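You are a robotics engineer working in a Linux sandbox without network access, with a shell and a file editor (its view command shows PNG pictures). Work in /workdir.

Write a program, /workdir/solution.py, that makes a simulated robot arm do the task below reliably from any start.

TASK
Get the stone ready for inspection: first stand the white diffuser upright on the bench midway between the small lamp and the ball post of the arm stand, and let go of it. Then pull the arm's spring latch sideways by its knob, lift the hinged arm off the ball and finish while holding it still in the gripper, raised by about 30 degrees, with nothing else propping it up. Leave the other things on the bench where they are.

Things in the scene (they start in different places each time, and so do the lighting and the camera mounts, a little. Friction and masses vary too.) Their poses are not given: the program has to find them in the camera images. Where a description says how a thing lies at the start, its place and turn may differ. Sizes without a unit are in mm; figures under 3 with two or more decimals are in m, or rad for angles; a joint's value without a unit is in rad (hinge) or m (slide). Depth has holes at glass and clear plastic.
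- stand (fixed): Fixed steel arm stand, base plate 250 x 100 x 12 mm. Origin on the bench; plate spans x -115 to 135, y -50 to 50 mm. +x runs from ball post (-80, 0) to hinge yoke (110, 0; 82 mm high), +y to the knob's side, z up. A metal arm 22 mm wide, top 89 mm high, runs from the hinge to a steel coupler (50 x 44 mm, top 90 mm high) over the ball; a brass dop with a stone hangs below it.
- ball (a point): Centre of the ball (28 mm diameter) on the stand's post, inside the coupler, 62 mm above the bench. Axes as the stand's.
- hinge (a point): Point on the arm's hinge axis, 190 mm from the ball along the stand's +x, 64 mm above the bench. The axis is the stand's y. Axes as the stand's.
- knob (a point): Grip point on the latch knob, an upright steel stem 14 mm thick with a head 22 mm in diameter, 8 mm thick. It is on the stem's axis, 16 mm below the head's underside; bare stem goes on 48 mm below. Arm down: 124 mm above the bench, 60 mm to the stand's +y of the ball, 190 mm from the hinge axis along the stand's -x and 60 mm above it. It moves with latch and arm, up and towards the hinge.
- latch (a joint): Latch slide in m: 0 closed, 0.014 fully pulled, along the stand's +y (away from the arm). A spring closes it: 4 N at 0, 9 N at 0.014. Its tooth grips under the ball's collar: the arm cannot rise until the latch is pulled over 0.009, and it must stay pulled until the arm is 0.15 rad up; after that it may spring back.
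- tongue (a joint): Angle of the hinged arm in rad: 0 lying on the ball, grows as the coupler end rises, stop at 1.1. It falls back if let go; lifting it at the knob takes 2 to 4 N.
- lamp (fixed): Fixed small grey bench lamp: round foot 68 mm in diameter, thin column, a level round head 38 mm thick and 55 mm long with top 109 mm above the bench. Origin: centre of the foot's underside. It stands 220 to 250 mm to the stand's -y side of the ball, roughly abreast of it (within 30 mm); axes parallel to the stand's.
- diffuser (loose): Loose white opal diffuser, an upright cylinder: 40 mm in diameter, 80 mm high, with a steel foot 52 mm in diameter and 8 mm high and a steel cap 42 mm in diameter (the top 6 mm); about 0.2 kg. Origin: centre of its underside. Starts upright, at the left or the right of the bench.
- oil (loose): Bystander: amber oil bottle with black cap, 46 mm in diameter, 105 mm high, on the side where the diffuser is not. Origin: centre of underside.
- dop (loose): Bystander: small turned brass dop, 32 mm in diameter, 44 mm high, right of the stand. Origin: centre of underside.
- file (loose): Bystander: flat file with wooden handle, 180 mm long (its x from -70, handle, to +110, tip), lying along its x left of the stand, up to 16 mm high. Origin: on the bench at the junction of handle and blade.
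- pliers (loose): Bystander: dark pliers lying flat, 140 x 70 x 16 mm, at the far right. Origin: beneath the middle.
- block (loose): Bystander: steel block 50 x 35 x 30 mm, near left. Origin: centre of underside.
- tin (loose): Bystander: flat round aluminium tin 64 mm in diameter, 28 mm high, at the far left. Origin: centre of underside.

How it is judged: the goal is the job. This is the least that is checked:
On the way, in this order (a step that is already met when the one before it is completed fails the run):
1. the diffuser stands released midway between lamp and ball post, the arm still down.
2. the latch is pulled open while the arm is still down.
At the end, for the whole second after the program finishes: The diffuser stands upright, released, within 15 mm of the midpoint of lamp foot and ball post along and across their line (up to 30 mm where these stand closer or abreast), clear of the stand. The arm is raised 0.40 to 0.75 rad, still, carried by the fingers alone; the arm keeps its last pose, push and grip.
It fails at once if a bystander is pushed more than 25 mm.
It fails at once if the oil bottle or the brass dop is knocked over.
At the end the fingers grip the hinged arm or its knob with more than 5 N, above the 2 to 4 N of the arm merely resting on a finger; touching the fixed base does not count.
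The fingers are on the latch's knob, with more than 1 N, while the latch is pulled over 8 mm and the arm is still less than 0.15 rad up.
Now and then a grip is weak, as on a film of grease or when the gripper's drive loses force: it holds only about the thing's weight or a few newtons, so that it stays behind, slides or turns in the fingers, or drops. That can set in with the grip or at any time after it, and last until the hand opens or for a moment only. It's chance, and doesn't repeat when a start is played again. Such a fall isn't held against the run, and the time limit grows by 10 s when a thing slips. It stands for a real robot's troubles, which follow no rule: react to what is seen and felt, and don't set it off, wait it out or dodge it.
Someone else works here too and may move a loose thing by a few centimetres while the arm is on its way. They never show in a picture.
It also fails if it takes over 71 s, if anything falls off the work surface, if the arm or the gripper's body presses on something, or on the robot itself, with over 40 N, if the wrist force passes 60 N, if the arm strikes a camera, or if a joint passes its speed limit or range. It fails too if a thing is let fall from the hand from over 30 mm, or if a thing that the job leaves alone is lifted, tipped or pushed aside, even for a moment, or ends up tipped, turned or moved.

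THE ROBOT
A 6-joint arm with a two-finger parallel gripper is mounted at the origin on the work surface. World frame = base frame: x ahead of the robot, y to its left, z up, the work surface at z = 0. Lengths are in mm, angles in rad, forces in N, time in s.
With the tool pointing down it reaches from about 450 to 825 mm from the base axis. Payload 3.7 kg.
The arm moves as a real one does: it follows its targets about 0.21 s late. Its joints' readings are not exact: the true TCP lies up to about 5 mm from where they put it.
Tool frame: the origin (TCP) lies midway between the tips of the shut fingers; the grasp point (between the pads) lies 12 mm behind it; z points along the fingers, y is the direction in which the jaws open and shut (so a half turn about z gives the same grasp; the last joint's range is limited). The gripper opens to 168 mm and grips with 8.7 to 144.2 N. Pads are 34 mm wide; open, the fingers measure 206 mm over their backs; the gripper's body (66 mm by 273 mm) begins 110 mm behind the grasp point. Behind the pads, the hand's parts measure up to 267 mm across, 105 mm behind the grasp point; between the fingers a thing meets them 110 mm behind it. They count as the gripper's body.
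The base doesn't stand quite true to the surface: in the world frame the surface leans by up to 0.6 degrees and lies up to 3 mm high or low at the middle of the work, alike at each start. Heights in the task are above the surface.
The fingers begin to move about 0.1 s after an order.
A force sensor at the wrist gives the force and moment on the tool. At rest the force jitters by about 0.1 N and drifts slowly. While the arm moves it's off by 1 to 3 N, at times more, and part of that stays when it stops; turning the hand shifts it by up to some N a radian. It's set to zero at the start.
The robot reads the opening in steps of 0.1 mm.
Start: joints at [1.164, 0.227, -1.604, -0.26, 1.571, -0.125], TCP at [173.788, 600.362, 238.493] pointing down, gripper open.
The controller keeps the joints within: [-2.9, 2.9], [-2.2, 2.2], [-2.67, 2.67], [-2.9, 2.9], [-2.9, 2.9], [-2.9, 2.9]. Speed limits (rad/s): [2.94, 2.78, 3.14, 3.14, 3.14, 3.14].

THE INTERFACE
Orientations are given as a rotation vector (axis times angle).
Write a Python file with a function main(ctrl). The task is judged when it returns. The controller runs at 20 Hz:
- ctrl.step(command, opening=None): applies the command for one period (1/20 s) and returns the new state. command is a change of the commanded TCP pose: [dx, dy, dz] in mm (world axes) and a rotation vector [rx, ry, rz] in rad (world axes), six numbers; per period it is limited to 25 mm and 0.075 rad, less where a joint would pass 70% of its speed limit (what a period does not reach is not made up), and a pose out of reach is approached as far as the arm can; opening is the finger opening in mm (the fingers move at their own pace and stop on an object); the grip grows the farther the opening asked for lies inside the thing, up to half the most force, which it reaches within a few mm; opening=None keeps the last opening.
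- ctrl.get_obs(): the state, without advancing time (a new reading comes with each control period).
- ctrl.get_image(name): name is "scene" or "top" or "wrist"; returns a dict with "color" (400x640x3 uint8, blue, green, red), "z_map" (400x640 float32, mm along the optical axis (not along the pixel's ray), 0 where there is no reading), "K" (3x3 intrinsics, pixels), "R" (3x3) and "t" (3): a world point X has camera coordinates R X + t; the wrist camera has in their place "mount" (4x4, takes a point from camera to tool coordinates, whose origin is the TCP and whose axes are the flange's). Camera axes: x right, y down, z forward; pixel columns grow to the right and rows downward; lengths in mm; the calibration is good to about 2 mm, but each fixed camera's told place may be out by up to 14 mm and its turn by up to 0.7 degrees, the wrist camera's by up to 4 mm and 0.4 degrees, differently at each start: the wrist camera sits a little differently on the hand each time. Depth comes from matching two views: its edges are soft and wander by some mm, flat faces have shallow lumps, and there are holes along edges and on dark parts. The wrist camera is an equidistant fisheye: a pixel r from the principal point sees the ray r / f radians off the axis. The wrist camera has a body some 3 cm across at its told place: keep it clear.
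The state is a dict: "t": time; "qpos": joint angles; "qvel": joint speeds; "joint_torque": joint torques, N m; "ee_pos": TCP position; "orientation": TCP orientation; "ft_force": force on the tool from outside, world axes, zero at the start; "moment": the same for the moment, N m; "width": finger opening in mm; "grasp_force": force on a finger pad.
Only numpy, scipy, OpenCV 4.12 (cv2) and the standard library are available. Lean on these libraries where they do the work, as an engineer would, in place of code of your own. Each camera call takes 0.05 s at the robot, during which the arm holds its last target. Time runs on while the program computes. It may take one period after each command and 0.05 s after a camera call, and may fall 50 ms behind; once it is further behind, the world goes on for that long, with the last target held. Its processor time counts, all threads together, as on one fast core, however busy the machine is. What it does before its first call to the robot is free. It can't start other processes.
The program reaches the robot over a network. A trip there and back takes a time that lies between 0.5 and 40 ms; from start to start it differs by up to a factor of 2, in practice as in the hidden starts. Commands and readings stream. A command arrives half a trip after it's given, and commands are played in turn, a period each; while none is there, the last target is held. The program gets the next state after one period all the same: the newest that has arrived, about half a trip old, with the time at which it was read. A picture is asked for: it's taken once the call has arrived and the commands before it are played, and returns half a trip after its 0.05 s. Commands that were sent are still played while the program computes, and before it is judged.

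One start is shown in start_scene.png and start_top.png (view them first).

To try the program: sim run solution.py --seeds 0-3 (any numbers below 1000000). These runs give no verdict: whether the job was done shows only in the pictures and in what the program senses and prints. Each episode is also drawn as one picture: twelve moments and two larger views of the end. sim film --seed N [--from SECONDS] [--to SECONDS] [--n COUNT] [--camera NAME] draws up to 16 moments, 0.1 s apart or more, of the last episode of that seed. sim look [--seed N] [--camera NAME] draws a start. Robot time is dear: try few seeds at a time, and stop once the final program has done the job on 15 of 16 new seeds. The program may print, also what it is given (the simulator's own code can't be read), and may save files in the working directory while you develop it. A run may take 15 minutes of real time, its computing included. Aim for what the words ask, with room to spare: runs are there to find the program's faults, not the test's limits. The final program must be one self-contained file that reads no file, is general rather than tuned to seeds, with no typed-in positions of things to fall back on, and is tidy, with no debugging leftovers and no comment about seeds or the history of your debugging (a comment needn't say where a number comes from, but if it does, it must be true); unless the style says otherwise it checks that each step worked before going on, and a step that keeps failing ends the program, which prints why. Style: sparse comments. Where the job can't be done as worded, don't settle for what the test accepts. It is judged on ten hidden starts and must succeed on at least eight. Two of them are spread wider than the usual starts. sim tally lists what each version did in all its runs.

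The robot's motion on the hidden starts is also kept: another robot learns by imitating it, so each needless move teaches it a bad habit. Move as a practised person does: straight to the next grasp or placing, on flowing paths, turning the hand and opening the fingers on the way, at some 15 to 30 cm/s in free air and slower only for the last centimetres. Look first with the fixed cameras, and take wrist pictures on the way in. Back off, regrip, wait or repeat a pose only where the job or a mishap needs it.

View /workdir/start_scene.png

View /workdir/start_top.png

```bash
cd /workdir; ls -la; sim --help; sim run --help; sim look --help; sim film --help; python3 -c "import sys,numpy,scipy,cv2;print(sys.version,numpy.__version__,scipy.__version__,cv2.__version__)"; nproc
```

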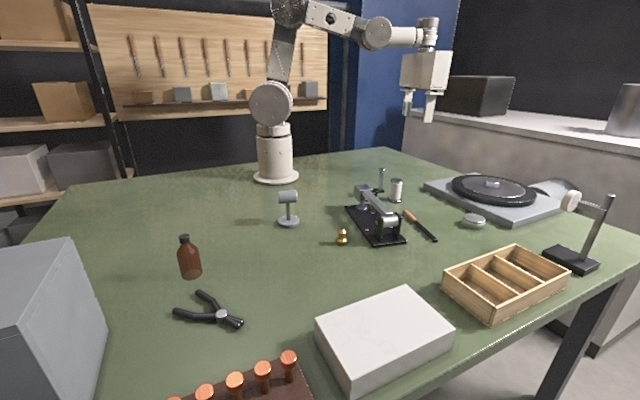

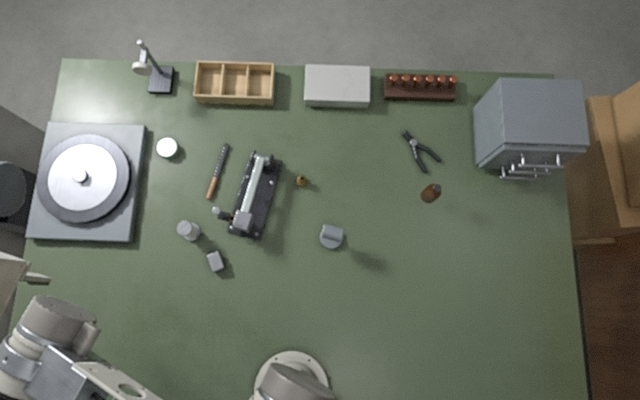

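```text
total 684
drwxr-xr-x  3 agent agent   4096 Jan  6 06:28 .
drwxr-xr-x 23 root  root    4096 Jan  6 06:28 ..
drwxr-xr-x  2 agent agent   4096 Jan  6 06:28 pics
-rw-r--r--  1 agent agent 360448 Jan  1  1970 start_scene.png
-rw-r--r--  1 agent agent 325129 Jan  1  1970 start_top.png
usage: sim [-h] {run,look,film,tally} ...

positional arguments:
  {run,look,film,tally}

options:
  -h, --help            show this help message and exit
usage: sim run [-h] [--seeds SEEDS] [--film] program

positional arguments:
  program

options:
  -h, --help     show this help message and exit
  --seeds SEEDS
  --film
usage: sim look [-h] [--seed SEED] [--camera CAMERA]

options:
  -h, --help       show this help message and exit
  --seed SEED
  --camera CAMERA
usage: sim film [-h] [--seed SEED] [--from START] [--to STOP] [--n N]
                [--camera CAMERA]

options:
  -h, --help       show this help message and exit
  --seed SEED
  --from START
  --to STOP
  --n N
  --camera CAMERA
3.13.15 (main, Aug  5 2026, 12:25:43) [GCC 15.3.0] 2.3.5 1.16.1 4.12.0
4
```

```bash
cd /workdir; mkdir -p data; cat > cap.py <<'E'
import pickle, numpy as np, os, glob
def main(ctrl):
    o=ctrl.get_obs()
    d={n:ctrl.get_image(n) for n in ("scene","top","wrist")}
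    d['obs']=o
    d['top2']=ctrl.get_image('top')
    k=len(glob.glob('data/s*.pkl'))
    pickle.dump(d,open(f'data/s{k}.pkl','wb'))
    print(k,o)
    for n in ("scene","top","wrist"):
        print(n,{a:np.round(b,3).tolist() for a,b in d[n].items() if a not in('color','z_map')})
E
sim run cap.py --seeds 0-7; ls data pics; sim tally
```

```text
seed 0: ran (1.58 s)
  peaks (forces smoothed over 0.04 s; joint_speed as a share of its limit): {'wrist_N': 0.03, 'joint_speed': 0.0}
  printed:
    3 {'t': 0.0, 'qpos': array([ 1.16389554,  0.22723358, -1.60423046, -0.25952533,  1.57080033,
           -0.12510638]), 'qvel': array([ 1.65707782e-03, -9.31342794e-04, -3.03506434e-03, -1.57972552e-03,
           -2.63459318e-03,  7.04781493e-06]), 'joint_torque': array([ 1.34555540e-01, -4.50505820e+01,  3.69273824e+01, -8.76497955e+00,
           -4.30919979e-03,  4.40046142e-03]), 'ee_pos': array([173.70907639, 600.17246592, 237.9742356 ]), 'orientation': array([ 2.51093738e+00,  1.88712873e+00, -1.56064129e-03]), 'ft_force': array([0., 0., 0.]), 'moment': array([-4.58963862e-05, -6.45776816e-04,  3.90637112e-04]), 'grasp_force': 0.0, 'width': 168.046}
    scene {'K': [[285.323, 0.0, 316.986], [0.0, 285.323, 199.157], [0.0, 0.0, 1.0]], 'R': [[0.444, 0.896, 0.01], [0.429, -0.203, -0.88], [-0.787, 0.395, -0.474]], 't': [-201.77, -142.223, 1240.515]}
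    top {'K': [[419.913, 0.0, 311.803], [0.0, 419.913, 194.011], [0.0, 0.0, 1.0]], 'R': [[-0.03, -1.0, -0.005], [-0.973, 0.03, -0.23], [0.23, -0.002, -0.973]], 't': [-30.239, 544.5, 1116.166]}
    wrist {'K': [[309.707, 0.0, 315.918], [0.0, 309.707, 197.456], [0.0, 0.0, 1.0]], 'mount': [[0.0, -0.966, -0.259, 86.401], [1.0, 0.0, -0.0, -6.893], [0.0, -0.259, 0.966, -219.302], [0.0, 0.0, 0.0, 1.0]]}
seed 1: ran (1.58 s)
  peaks (forces smoothed over 0.04 s; joint_speed as a share of its limit): {'wrist_N': 0.03, 'joint_speed': 0.0}
  printed:
    2 {'t': 0.0, 'qpos': array([ 1.16389856,  0.22723635, -1.60423467, -0.25952833,  1.57080118,
           -0.1250984 ]), 'qvel': array([-0.00072033,  0.00074456, -0.002528  , -0.00029198,  0.00398098,
            0.00300679]), 'joint_torque': array([ 1.36959380e-01, -4.50651180e+01,  3.69328688e+01, -8.76333333e+00,
            7.94023250e-03,  1.02892113e-02]), 'ee_pos': array([173.70665304, 600.1722426 , 237.97092098]), 'orientation': array([ 2.51094107e+00,  1.88712175e+00, -1.56671114e-03]), 'ft_force': array([0., 0., 0.]), 'moment': array([0.00748492, 0.00498966, 0.0028204 ]), 'grasp_force': 0.0, 'width': 168.046}
    scene {'K': [[285.323, 0.0, 316.986], [0.0, 285.323, 199.157], [0.0, 0.0, 1.0]], 'R': [[0.472, 0.882, 0.015], [0.391, -0.194, -0.9], [-0.79, 0.43, -0.436]], 't': [-225.662, -135.303, 1231.869]}
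    top {'K': [[419.913, 0.0, 311.803], [0.0, 419.913, 194.011], [0.0, 0.0, 1.0]], 'R': [[-0.038, -0.999, -0.017], [-0.971, 0.041, -0.237], [0.238, 0.008, -0.971]], 't': [-0.222, 529.992, 1132.619]}
    wrist {'K': [[309.707, 0.0, 315.918], [0.0, 309.707, 197.456], [0.0, 0.0, 1.0]], 'mount': [[0.0, -0.966, -0.259, 86.401], [1.0, 0.0, -0.0, -6.895], [0.0, -0.259, 0.966, -219.301], [0.0, 0.0, 0.0, 1.0]]}
seed 2: ran (1.57 s)
  peaks (forces smoothed over 0.04 s; joint_speed as a share of its limit): {'wrist_N': 0.03, 'joint_speed': 0.0}
  printed:
    0 {'t': 0.0, 'qpos': array([ 1.16390262,  0.22723645, -1.60423273, -0.25952561,  1.5707979 ,
           -0.12509598]), 'qvel': array([-0.00114905, -0.0014019 ,  0.00259399,  0.00109152,  0.00231515,
           -0.00252087]), 'joint_torque': array([ 1.34595362e-01, -4.50748892e+01,  3.69269492e+01, -8.76520053e+00,
           -3.30335707e-03, -8.01853763e-03]), 'ee_pos': array([173.70512525, 600.17245861, 237.97128808]), 'orientation': array([ 2.51093689e+00,  1.88712184e+00, -1.56535407e-03]), 'ft_force': array([0., 0., 0.]), 'moment': array([-0.0001149,  0.0010874,  0.00082  ]), 'grasp_force': 0.0, 'width': 168.046}
    scene {'K': [[285.323, 0.0, 316.986], [0.0, 285.323, 199.157], [0.0, 0.0, 1.0]], 'R': [[0.425, 0.905, -0.013], [0.42, -0.21, -0.883], [-0.802, 0.37, -0.47]], 't': [-185.605, -157.457, 1245.094]}
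    top {'K': [[419.913, 0.0, 311.803], [0.0, 419.913, 194.011], [0.0, 0.0, 1.0]], 'R': [[-0.095, -0.995, -0.001], [-0.967, 0.093, -0.238], [0.237, -0.021, -0.971]], 't': [9.702, 550.837, 1142.038]}
    wrist {'K': [[309.707, 0.0, 315.918], [0.0, 309.707, 197.456], [0.0, 0.0, 1.0]], 'mount': [[0.0, -0.966, -0.259, 86.4], [1.0, 0.0, -0.0, -6.89], [0.0, -0.259, 0.966, -219.303], [0.0, 0.0, 0.0, 1.0]]}
seed 3: ran (1.57 s)
  peaks (forces smoothed over 0.04 s; joint_speed as a share of its limit): {'wrist_N': 0.03, 'joint_speed': 0.0}
  printed:
    1 {'t': 0.0, 'qpos': array([ 1.16389969,  0.22723591, -1.60423574, -0.25952595,  1.57080524,
           -0.12509999]), 'qvel': array([-0.00171522,  0.00185625,  0.000784  ,  0.00177587, -0.00044715,
           -0.00171353]), 'joint_torque': array([ 1.25317519e-01, -4.50913059e+01,  3.69244519e+01, -8.75276416e+00,
            1.92757347e-03, -1.62324267e-03]), 'ee_pos': array([173.70435197, 600.17189528, 237.97006267]), 'orientation': array([ 2.51094012e+00,  1.88712639e+00, -1.57398368e-03]), 'ft_force': array([0., 0., 0.]), 'moment': array([-0.00589246,  0.00092292,  0.00449197]), 'grasp_force': 0.0, 'width': 168.046}
    scene {'K': [[285.323, 0.0, 316.986], [0.0, 285.323, 199.157], [0.0, 0.0, 1.0]], 'R': [[0.437, 0.899, -0.005], [0.425, -0.211, -0.88], [-0.793, 0.383, -0.474]], 't': [-193.004, -166.427, 1248.768]}
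    top {'K': [[419.913, 0.0, 311.803], [0.0, 419.913, 194.011], [0.0, 0.0, 1.0]], 'R': [[0.089, -0.996, 0.011], [-0.975, -0.089, -0.203], [0.204, 0.007, -0.979]], 't': [-71.524, 517.699, 1157.62]}
    wrist {'K': [[309.707, 0.0, 315.918], [0.0, 309.707, 197.456], [0.0, 0.0, 1.0]], 'mount': [[0.0, -0.966, -0.259, 86.401], [1.0, 0.0, -0.0, -6.892], [0.0, -0.259, 0.966, -219.301], [0.0, 0.0, 0.0, 1.0]]}
seed 4: ran (1.57 s)
  peaks (forces smoothed over 0.04 s; joint_speed as a share of its limit): {'wrist_N': 0.03, 'joint_speed': 0.0}
  printed:
    5 {'t': 0.0, 'qpos': array([ 1.16389927,  0.22723647, -1.60423358, -0.25952354,  1.57080181,
           -0.1251002 ]), 'qvel': array([-0.00043782,  0.00095262, -0.00057011, -0.00168347, -0.00135476,
            0.00082484]), 'joint_torque': array([ 1.32662164e-01, -4.50834901e+01,  3.69244023e+01, -8.76080461e+00,
           -1.32168834e-02, -6.09958367e-03]), 'ee_pos': array([173.70561741, 600.1714513 , 237.97033243]), 'orientation': array([ 2.51093762e+00,  1.88712408e+00, -1.57243158e-03]), 'ft_force': array([0., 0., 0.]), 'moment': array([ 0.00104528, -0.00195502,  0.00914851]), 'grasp_force': 0.0, 'width': 168.046}
    scene {'K': [[285.323, 0.0, 316.986], [0.0, 285.323, 199.157], [0.0, 0.0, 1.0]], 'R': [[0.431, 0.902, -0.009], [0.395, -0.198, -0.897], [-0.811, 0.383, -0.442]], 't': [-202.471, -108.257, 1247.033]}
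    top {'K': [[419.913, 0.0, 311.803], [0.0, 419.913, 194.011], [0.0, 0.0, 1.0]], 'R': [[0.076, -0.997, 0.001], [-0.968, -0.074, -0.238], [0.238, 0.017, -0.971]], 't': [-64.834, 528.617, 1132.331]}
    wrist {'K': [[309.707, 0.0, 315.918], [0.0, 309.707, 197.456], [0.0, 0.0, 1.0]], 'mount': [[0.0, -0.966, -0.259, 86.401], [1.0, 0.0, -0.0, -6.898], [0.0, -0.259, 0.966, -219.3], [0.0, 0.0, 0.0, 1.0]]}
seed 5: ran (1.56 s)
  peaks (forces smoothed over 0.04 s; joint_speed as a share of its limit): {'wrist_N': 0.03, 'joint_speed': 0.0}
  printed:
    4 {'t': 0.0, 'qpos': array([ 1.16389992,  0.22723327, -1.60423437, -0.25953055,  1.57080238,
           -0.12510399]), 'qvel': array([ 8.72100572e-04,  3.76682998e-03, -1.26831989e-03, -3.21735731e-03,
            1.29157673e-03, -4.70065096e-05]), 'joint_torque': array([ 1.33758639e-01, -4.51038067e+01,  3.69132993e+01, -8.75569540e+00,
           -1.61920621e-02,  5.12721738e-03]), 'ee_pos': array([173.70590032, 600.17358121, 237.9735012 ]), 'orientation': array([ 2.51093757e+00,  1.88713278e+00, -1.56002087e-03]), 'ft_force': array([0., 0., 0.]), 'moment': array([-0.00880445, -0.00309662, -0.00075114]), 'grasp_force': 0.0, 'width': 168.046}
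    scene {'K': [[285.323, 0.0, 316.986], [0.0, 285.323, 199.157], [0.0, 0.0, 1.0]], 'R': [[0.447, 0.894, 0.017], [0.415, -0.19, -0.89], [-0.792, 0.405, -0.457]], 't': [-207.189, -139.363, 1244.787]}
    top {'K': [[419.913, 0.0, 311.803], [0.0, 419.913, 194.011], [0.0, 0.0, 1.0]], 'R': [[-0.104, -0.995, -0.005], [-0.968, 0.103, -0.228], [0.228, -0.019, -0.974]], 't': [12.154, 530.822, 1124.261]}
    wrist {'K': [[309.707, 0.0, 315.918], [0.0, 309.707, 197.456], [0.0, 0.0, 1.0]], 'mount': [[0.0, -0.966, -0.259, 86.4], [1.0, 0.0, -0.0, -6.888], [0.0, -0.259, 0.966, -219.304], [0.0, 0.0, 0.0, 1.0]]}
seed 6: ran (1.54 s)
  peaks (forces smoothed over 0.04 s; joint_speed as a share of its limit): {'wrist_N': 0.03, 'joint_speed': 0.0}
  printed:
    6 {'t': 0.0, 'qpos': array([ 1.16389527,  0.22723278, -1.60423447, -0.25952725,  1.57079689,
           -0.1250965 ]), 'qvel': array([-0.00192061,  0.0031026 ,  0.00066103, -0.00195492, -0.00086939,
            0.00108132]), 'joint_torque': array([ 1.29215187e-01, -4.50846601e+01,  3.69262158e+01, -8.75041650e+00,
            7.30547357e-03,  4.92322621e-03]), 'ee_pos': array([173.70985643, 600.17113352, 237.97298926]), 'orientation': array([ 2.51094405e+00,  1.88711381e+00, -1.55971991e-03]), 'ft_force': array([0., 0., 0.]), 'moment': array([ 0.00108899, -0.00589208,  0.0040628 ]), 'grasp_force': 0.0, 'width': 168.046}
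    scene {'K': [[285.323, 0.0, 316.986], [0.0, 285.323, 199.157], [0.0, 0.0, 1.0]], 'R': [[0.455, 0.89, 0.009], [0.42, -0.206, -0.884], [-0.785, 0.406, -0.467]], 't': [-218.103, -139.753, 1237.826]}
    top {'K': [[419.913, 0.0, 311.803], [0.0, 419.913, 194.011], [0.0, 0.0, 1.0]], 'R': [[0.027, -1.0, 0.009], [-0.976, -0.028, -0.217], [0.217, -0.003, -0.976]], 't': [-63.773, 540.514, 1133.116]}
    wrist {'K': [[309.707, 0.0, 315.918], [0.0, 309.707, 197.456], [0.0, 0.0, 1.0]], 'mount': [[0.0, -0.966, -0.259, 86.401], [1.0, 0.0, -0.0, -6.895], [0.0, -0.259, 0.966, -219.3], [0.0, 0.0, 0.0, 1.0]]}
seed 7: ran (1.54 s)
  peaks (forces smoothed over 0.04 s; joint_speed as a share of its limit): {'wrist_N': 0.03, 'joint_speed': 0.0}
  printed:
    7 {'t': 0.0, 'qpos': array([ 1.16389638,  0.22723658, -1.60423512, -0.25953171,  1.57080183,
           -0.12510301]), 'qvel': array([-0.00143301,  0.00026839,  0.00058941,  0.00016072,  0.0030827 ,
           -0.0019802 ]), 'joint_torque': array([ 1.32374328e-01, -4.50721621e+01,  3.69172310e+01, -8.73984492e+00,
           -1.17971872e-02, -1.54494744e-02]), 'ee_pos': array([173.70811726, 600.17273961, 237.97131141]), 'orientation': array([ 2.51094031e+00,  1.88712595e+00, -1.56354002e-03]), 'ft_force': array([0., 0., 0.]), 'moment': array([ 0.00694337, -0.00242016, -0.00641084]), 'grasp_force': 0.0, 'width': 168.046}
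    scene {'K': [[285.323, 0.0, 316.986], [0.0, 285.323, 199.157], [0.0, 0.0, 1.0]], 'R': [[0.471, 0.882, -0.022], [0.381, -0.226, -0.896], [-0.795, 0.414, -0.443]], 't': [-210.338, -127.727, 1220.632]}
    top {'K': [[419.913, 0.0, 311.803], [0.0, 419.913, 194.011], [0.0, 0.0, 1.0]], 'R': [[0.105, -0.994, 0.007], [-0.963, -0.103, -0.25], [0.249, 0.02, -0.968]], 't': [-77.242, 529.266, 1114.507]}
    wrist {'K': [[309.707, 0.0, 315.918], [0.0, 309.707, 197.456], [0.0, 0.0, 1.0]], 'mount': [[0.0, -0.966, -0.259, 86.402], [1.0, 0.0, -0.0, -6.9], [0.0, -0.259, 0.966, -219.297], [0.0, 0.0, 0.0, 1.0]]}
8 run
data:
s0.pkl
s1.pkl
s2.pkl
s3.pkl
s4.pkl
s5.pkl
s6.pkl
s7.pkl

pics:
version 1, cap.py: 8 runs, on seeds 0-7; peak wrist force 0 N, highest fall 0 mm, largest shift of a thing to be left alone 0 mm
The program as it stands hasn't run.
```

```bash
cd /workdir; cat > v.py <<'E'
import pickle,cv2,numpy as np
D=[pickle.load(open(f'data/s{k}.pkl','rb')) for k in range(8)]
cv2.imwrite('pics/tops.png',np.vstack([np.hstack([D[2*i+j]['top']['color'] for j in range(2)]) for i in range(4)]))
def hm(im):
    z=im['z_map'];K=np.array(im['K']);v,u=np.mgrid[:400,:640]
    P=np.stack([(u-K[0,2])/K[0,0]*z,(v-K[1,2])/K[1,1]*z,z],-1)
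    W=(P-im['t'])@np.array(im['R'])
    c=cv2.applyColorMap(np.clip((W[...,2]+20)/170*255,0,255).astype(np.uint8),cv2.COLORMAP_TURBO);c[z==0]=0
    return c
rows=[]
for k in (0,3):
    t=D[k]['top'];s=D[k]['scene']
    rows.append(np.hstack([cv2.resize(a[110:310,130:450],None,fx=2.5,fy=2.5,interpolation=0) for a in (t['color'],hm(t))]))
    rows.append(np.hstack([cv2.resize(a[140:300,160:480],None,fx=2.5,fy=2.5,interpolation=0) for a in (s['color'],hm(s))]))
cv2.imwrite('pics/d.png',np.vstack(rows))
cv2.imwrite('pics/w.png',D[0]['wrist']['color'])
E
python3 v.py
```

View /workdir/pics/tops.png

View /workdir/pics/d.png

View /workdir/pics/w.png

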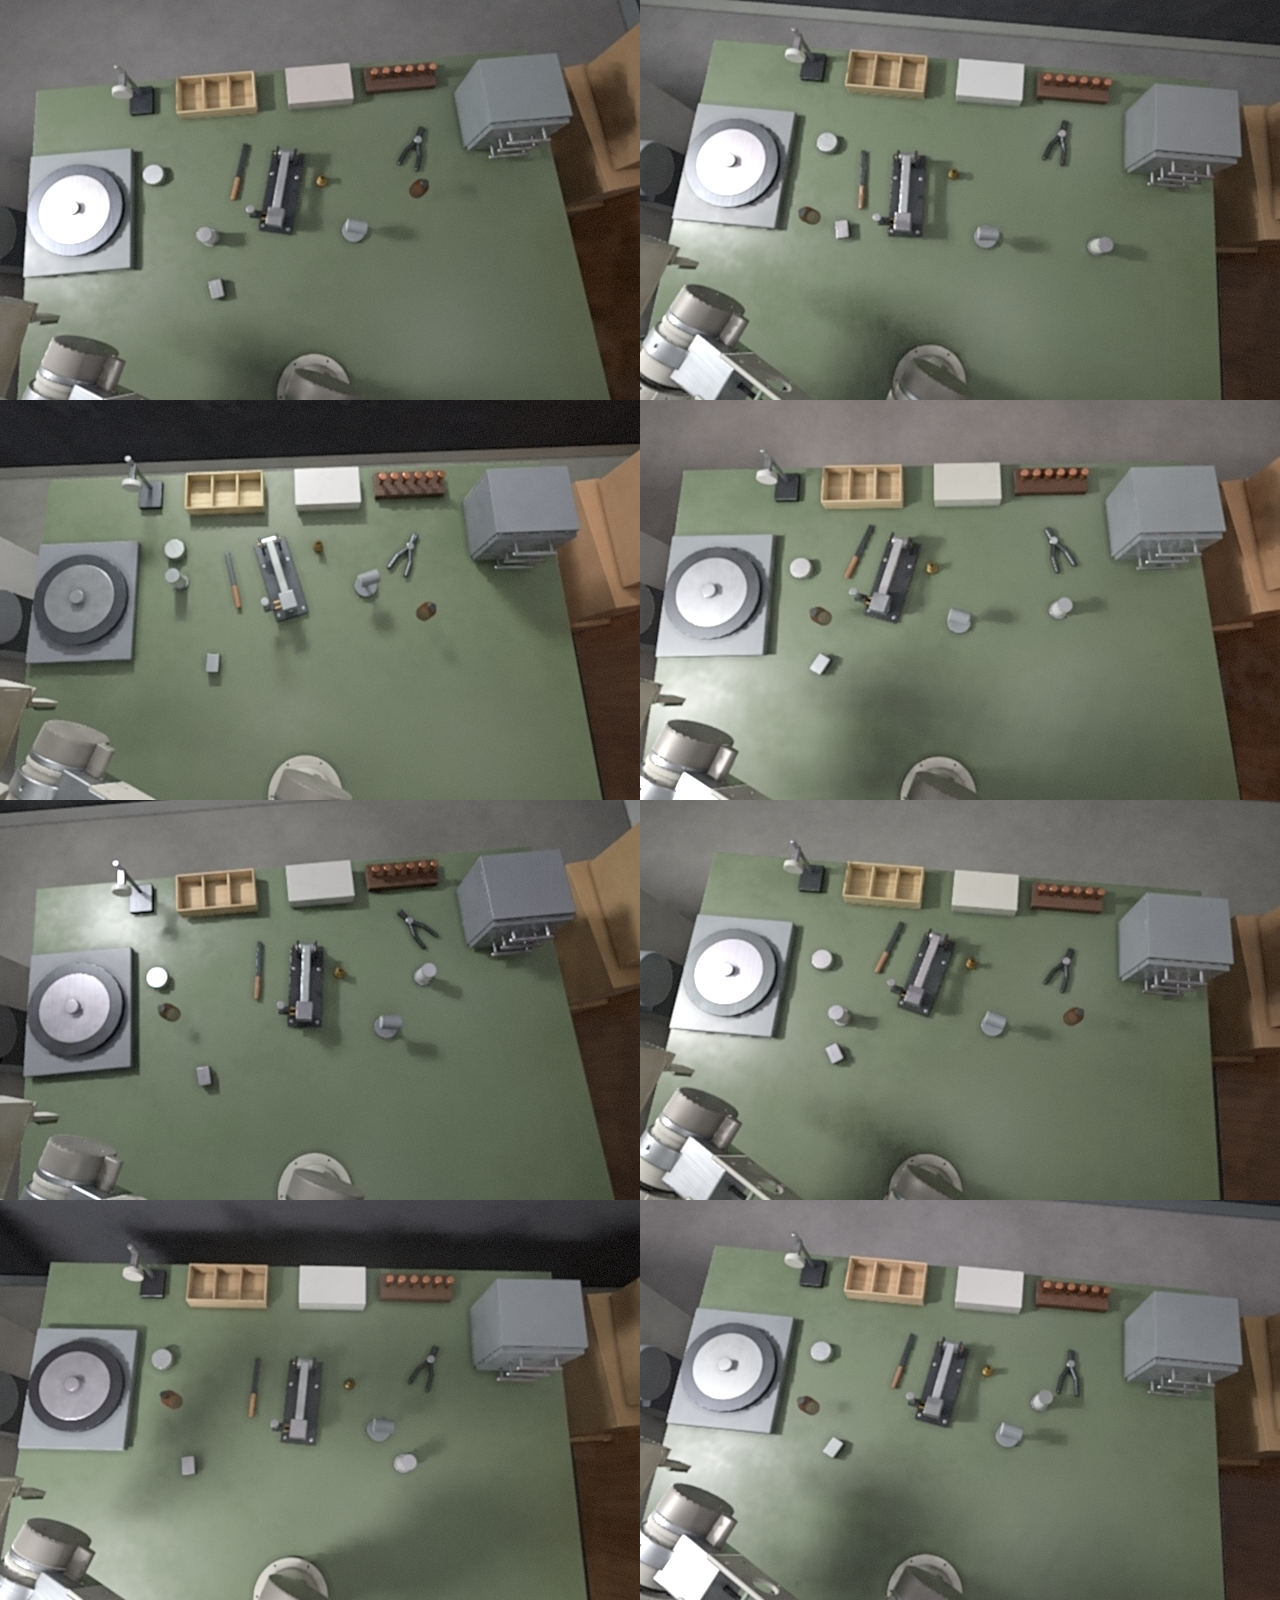

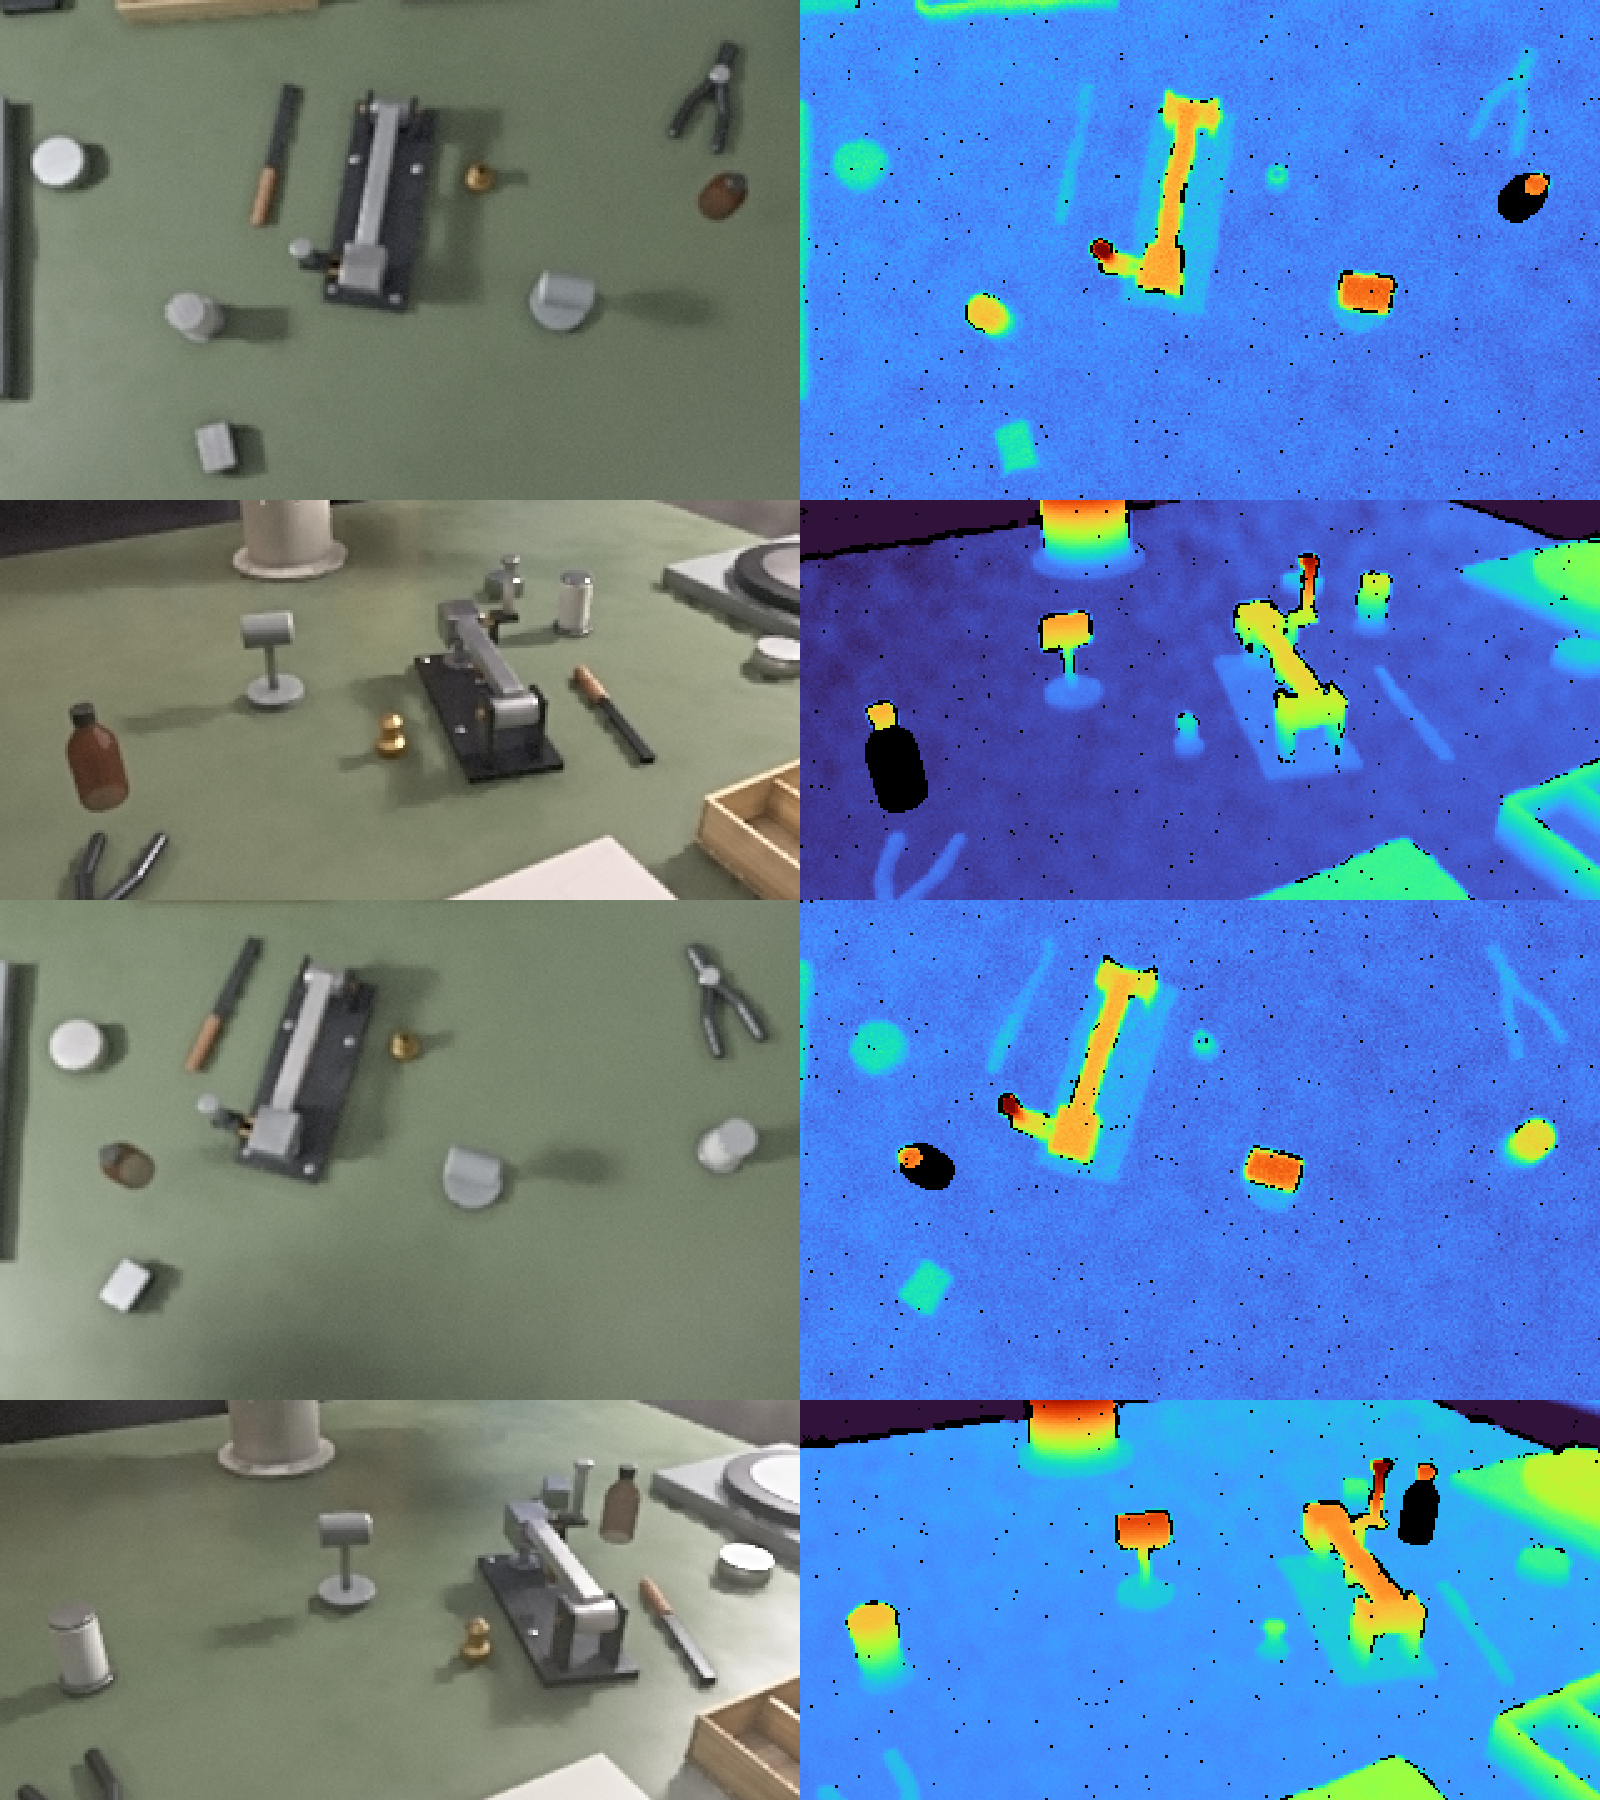

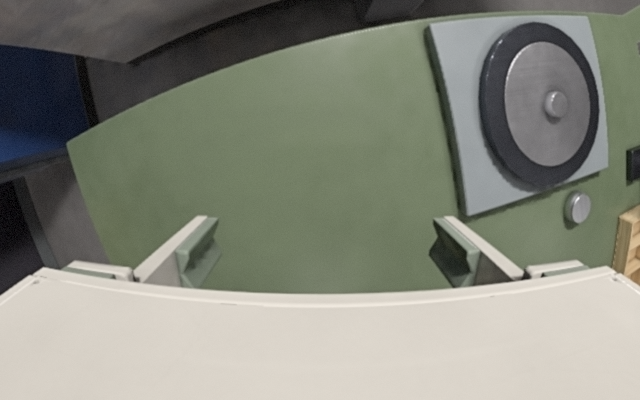

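```bash
cd /workdir; cat > v2.py <<'E'
import pickle,cv2,numpy as np
D=[pickle.load(open(f'data/s{k}.pkl','rb')) for k in range(8)]
img=np.full((900,1500,3),255,np.uint8)
for d in D[:1]:
    im=d['wrist'];z=im['z_map'];K=np.array(im['K']);v,u=np.mgrid[:400,:640]
    a=(u-K[0,2])/K[0,0];b=(v-K[1,2])/K[1,1];r=np.hypot(a,b);s=np.tan(r)/r
    P=np.stack([a*s*z,b*s*z,z],-1);M=np.array(im['mount']);T=P@M[:3,:3].T+M[:3,3]
    m=(z>0)&(T[...,2]<30)&(T[...,2]>-130)&(abs(T[...,1])<150)&(abs(T[...,0])<60)
    for p,c in zip(T[m],im['color'][m]):
        cv2.circle(img,(int(750+p[1]*5),int(600+p[2]*5)),2,(c*0.8).tolist(),-1)
        cv2.circle(img,(int(750+p[1]*5),int(770+p[0]*5)),2,(c*0.8).tolist(),-1)
for zz in range(-120,1,10): cv2.line(img,(0,600+zz*5),(1500,600+zz*5),(200,200,255),1)
for y in (-84,84): cv2.line(img,(750+y*5,0),(750+y*5,900),(255,0,0),1)
cv2.imwrite('pics/f.png',img)
c=D[0]['wrist']['color'];s=D[0]['scene']['color']
cv2.imwrite('pics/f2.png',np.hstack([cv2.resize(c[190:310,100:260],None,fx=5,fy=5,interpolation=2),cv2.resize(s[20:140,370:490],None,fx=5,fy=5,interpolation=2)]))
E
python3 v2.py; sim look --seed 0 --camera foo
```

View /workdir/pics/f.png

View /workdir/pics/f2.png

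```text
refused: cameras: scene, top, wrist
```

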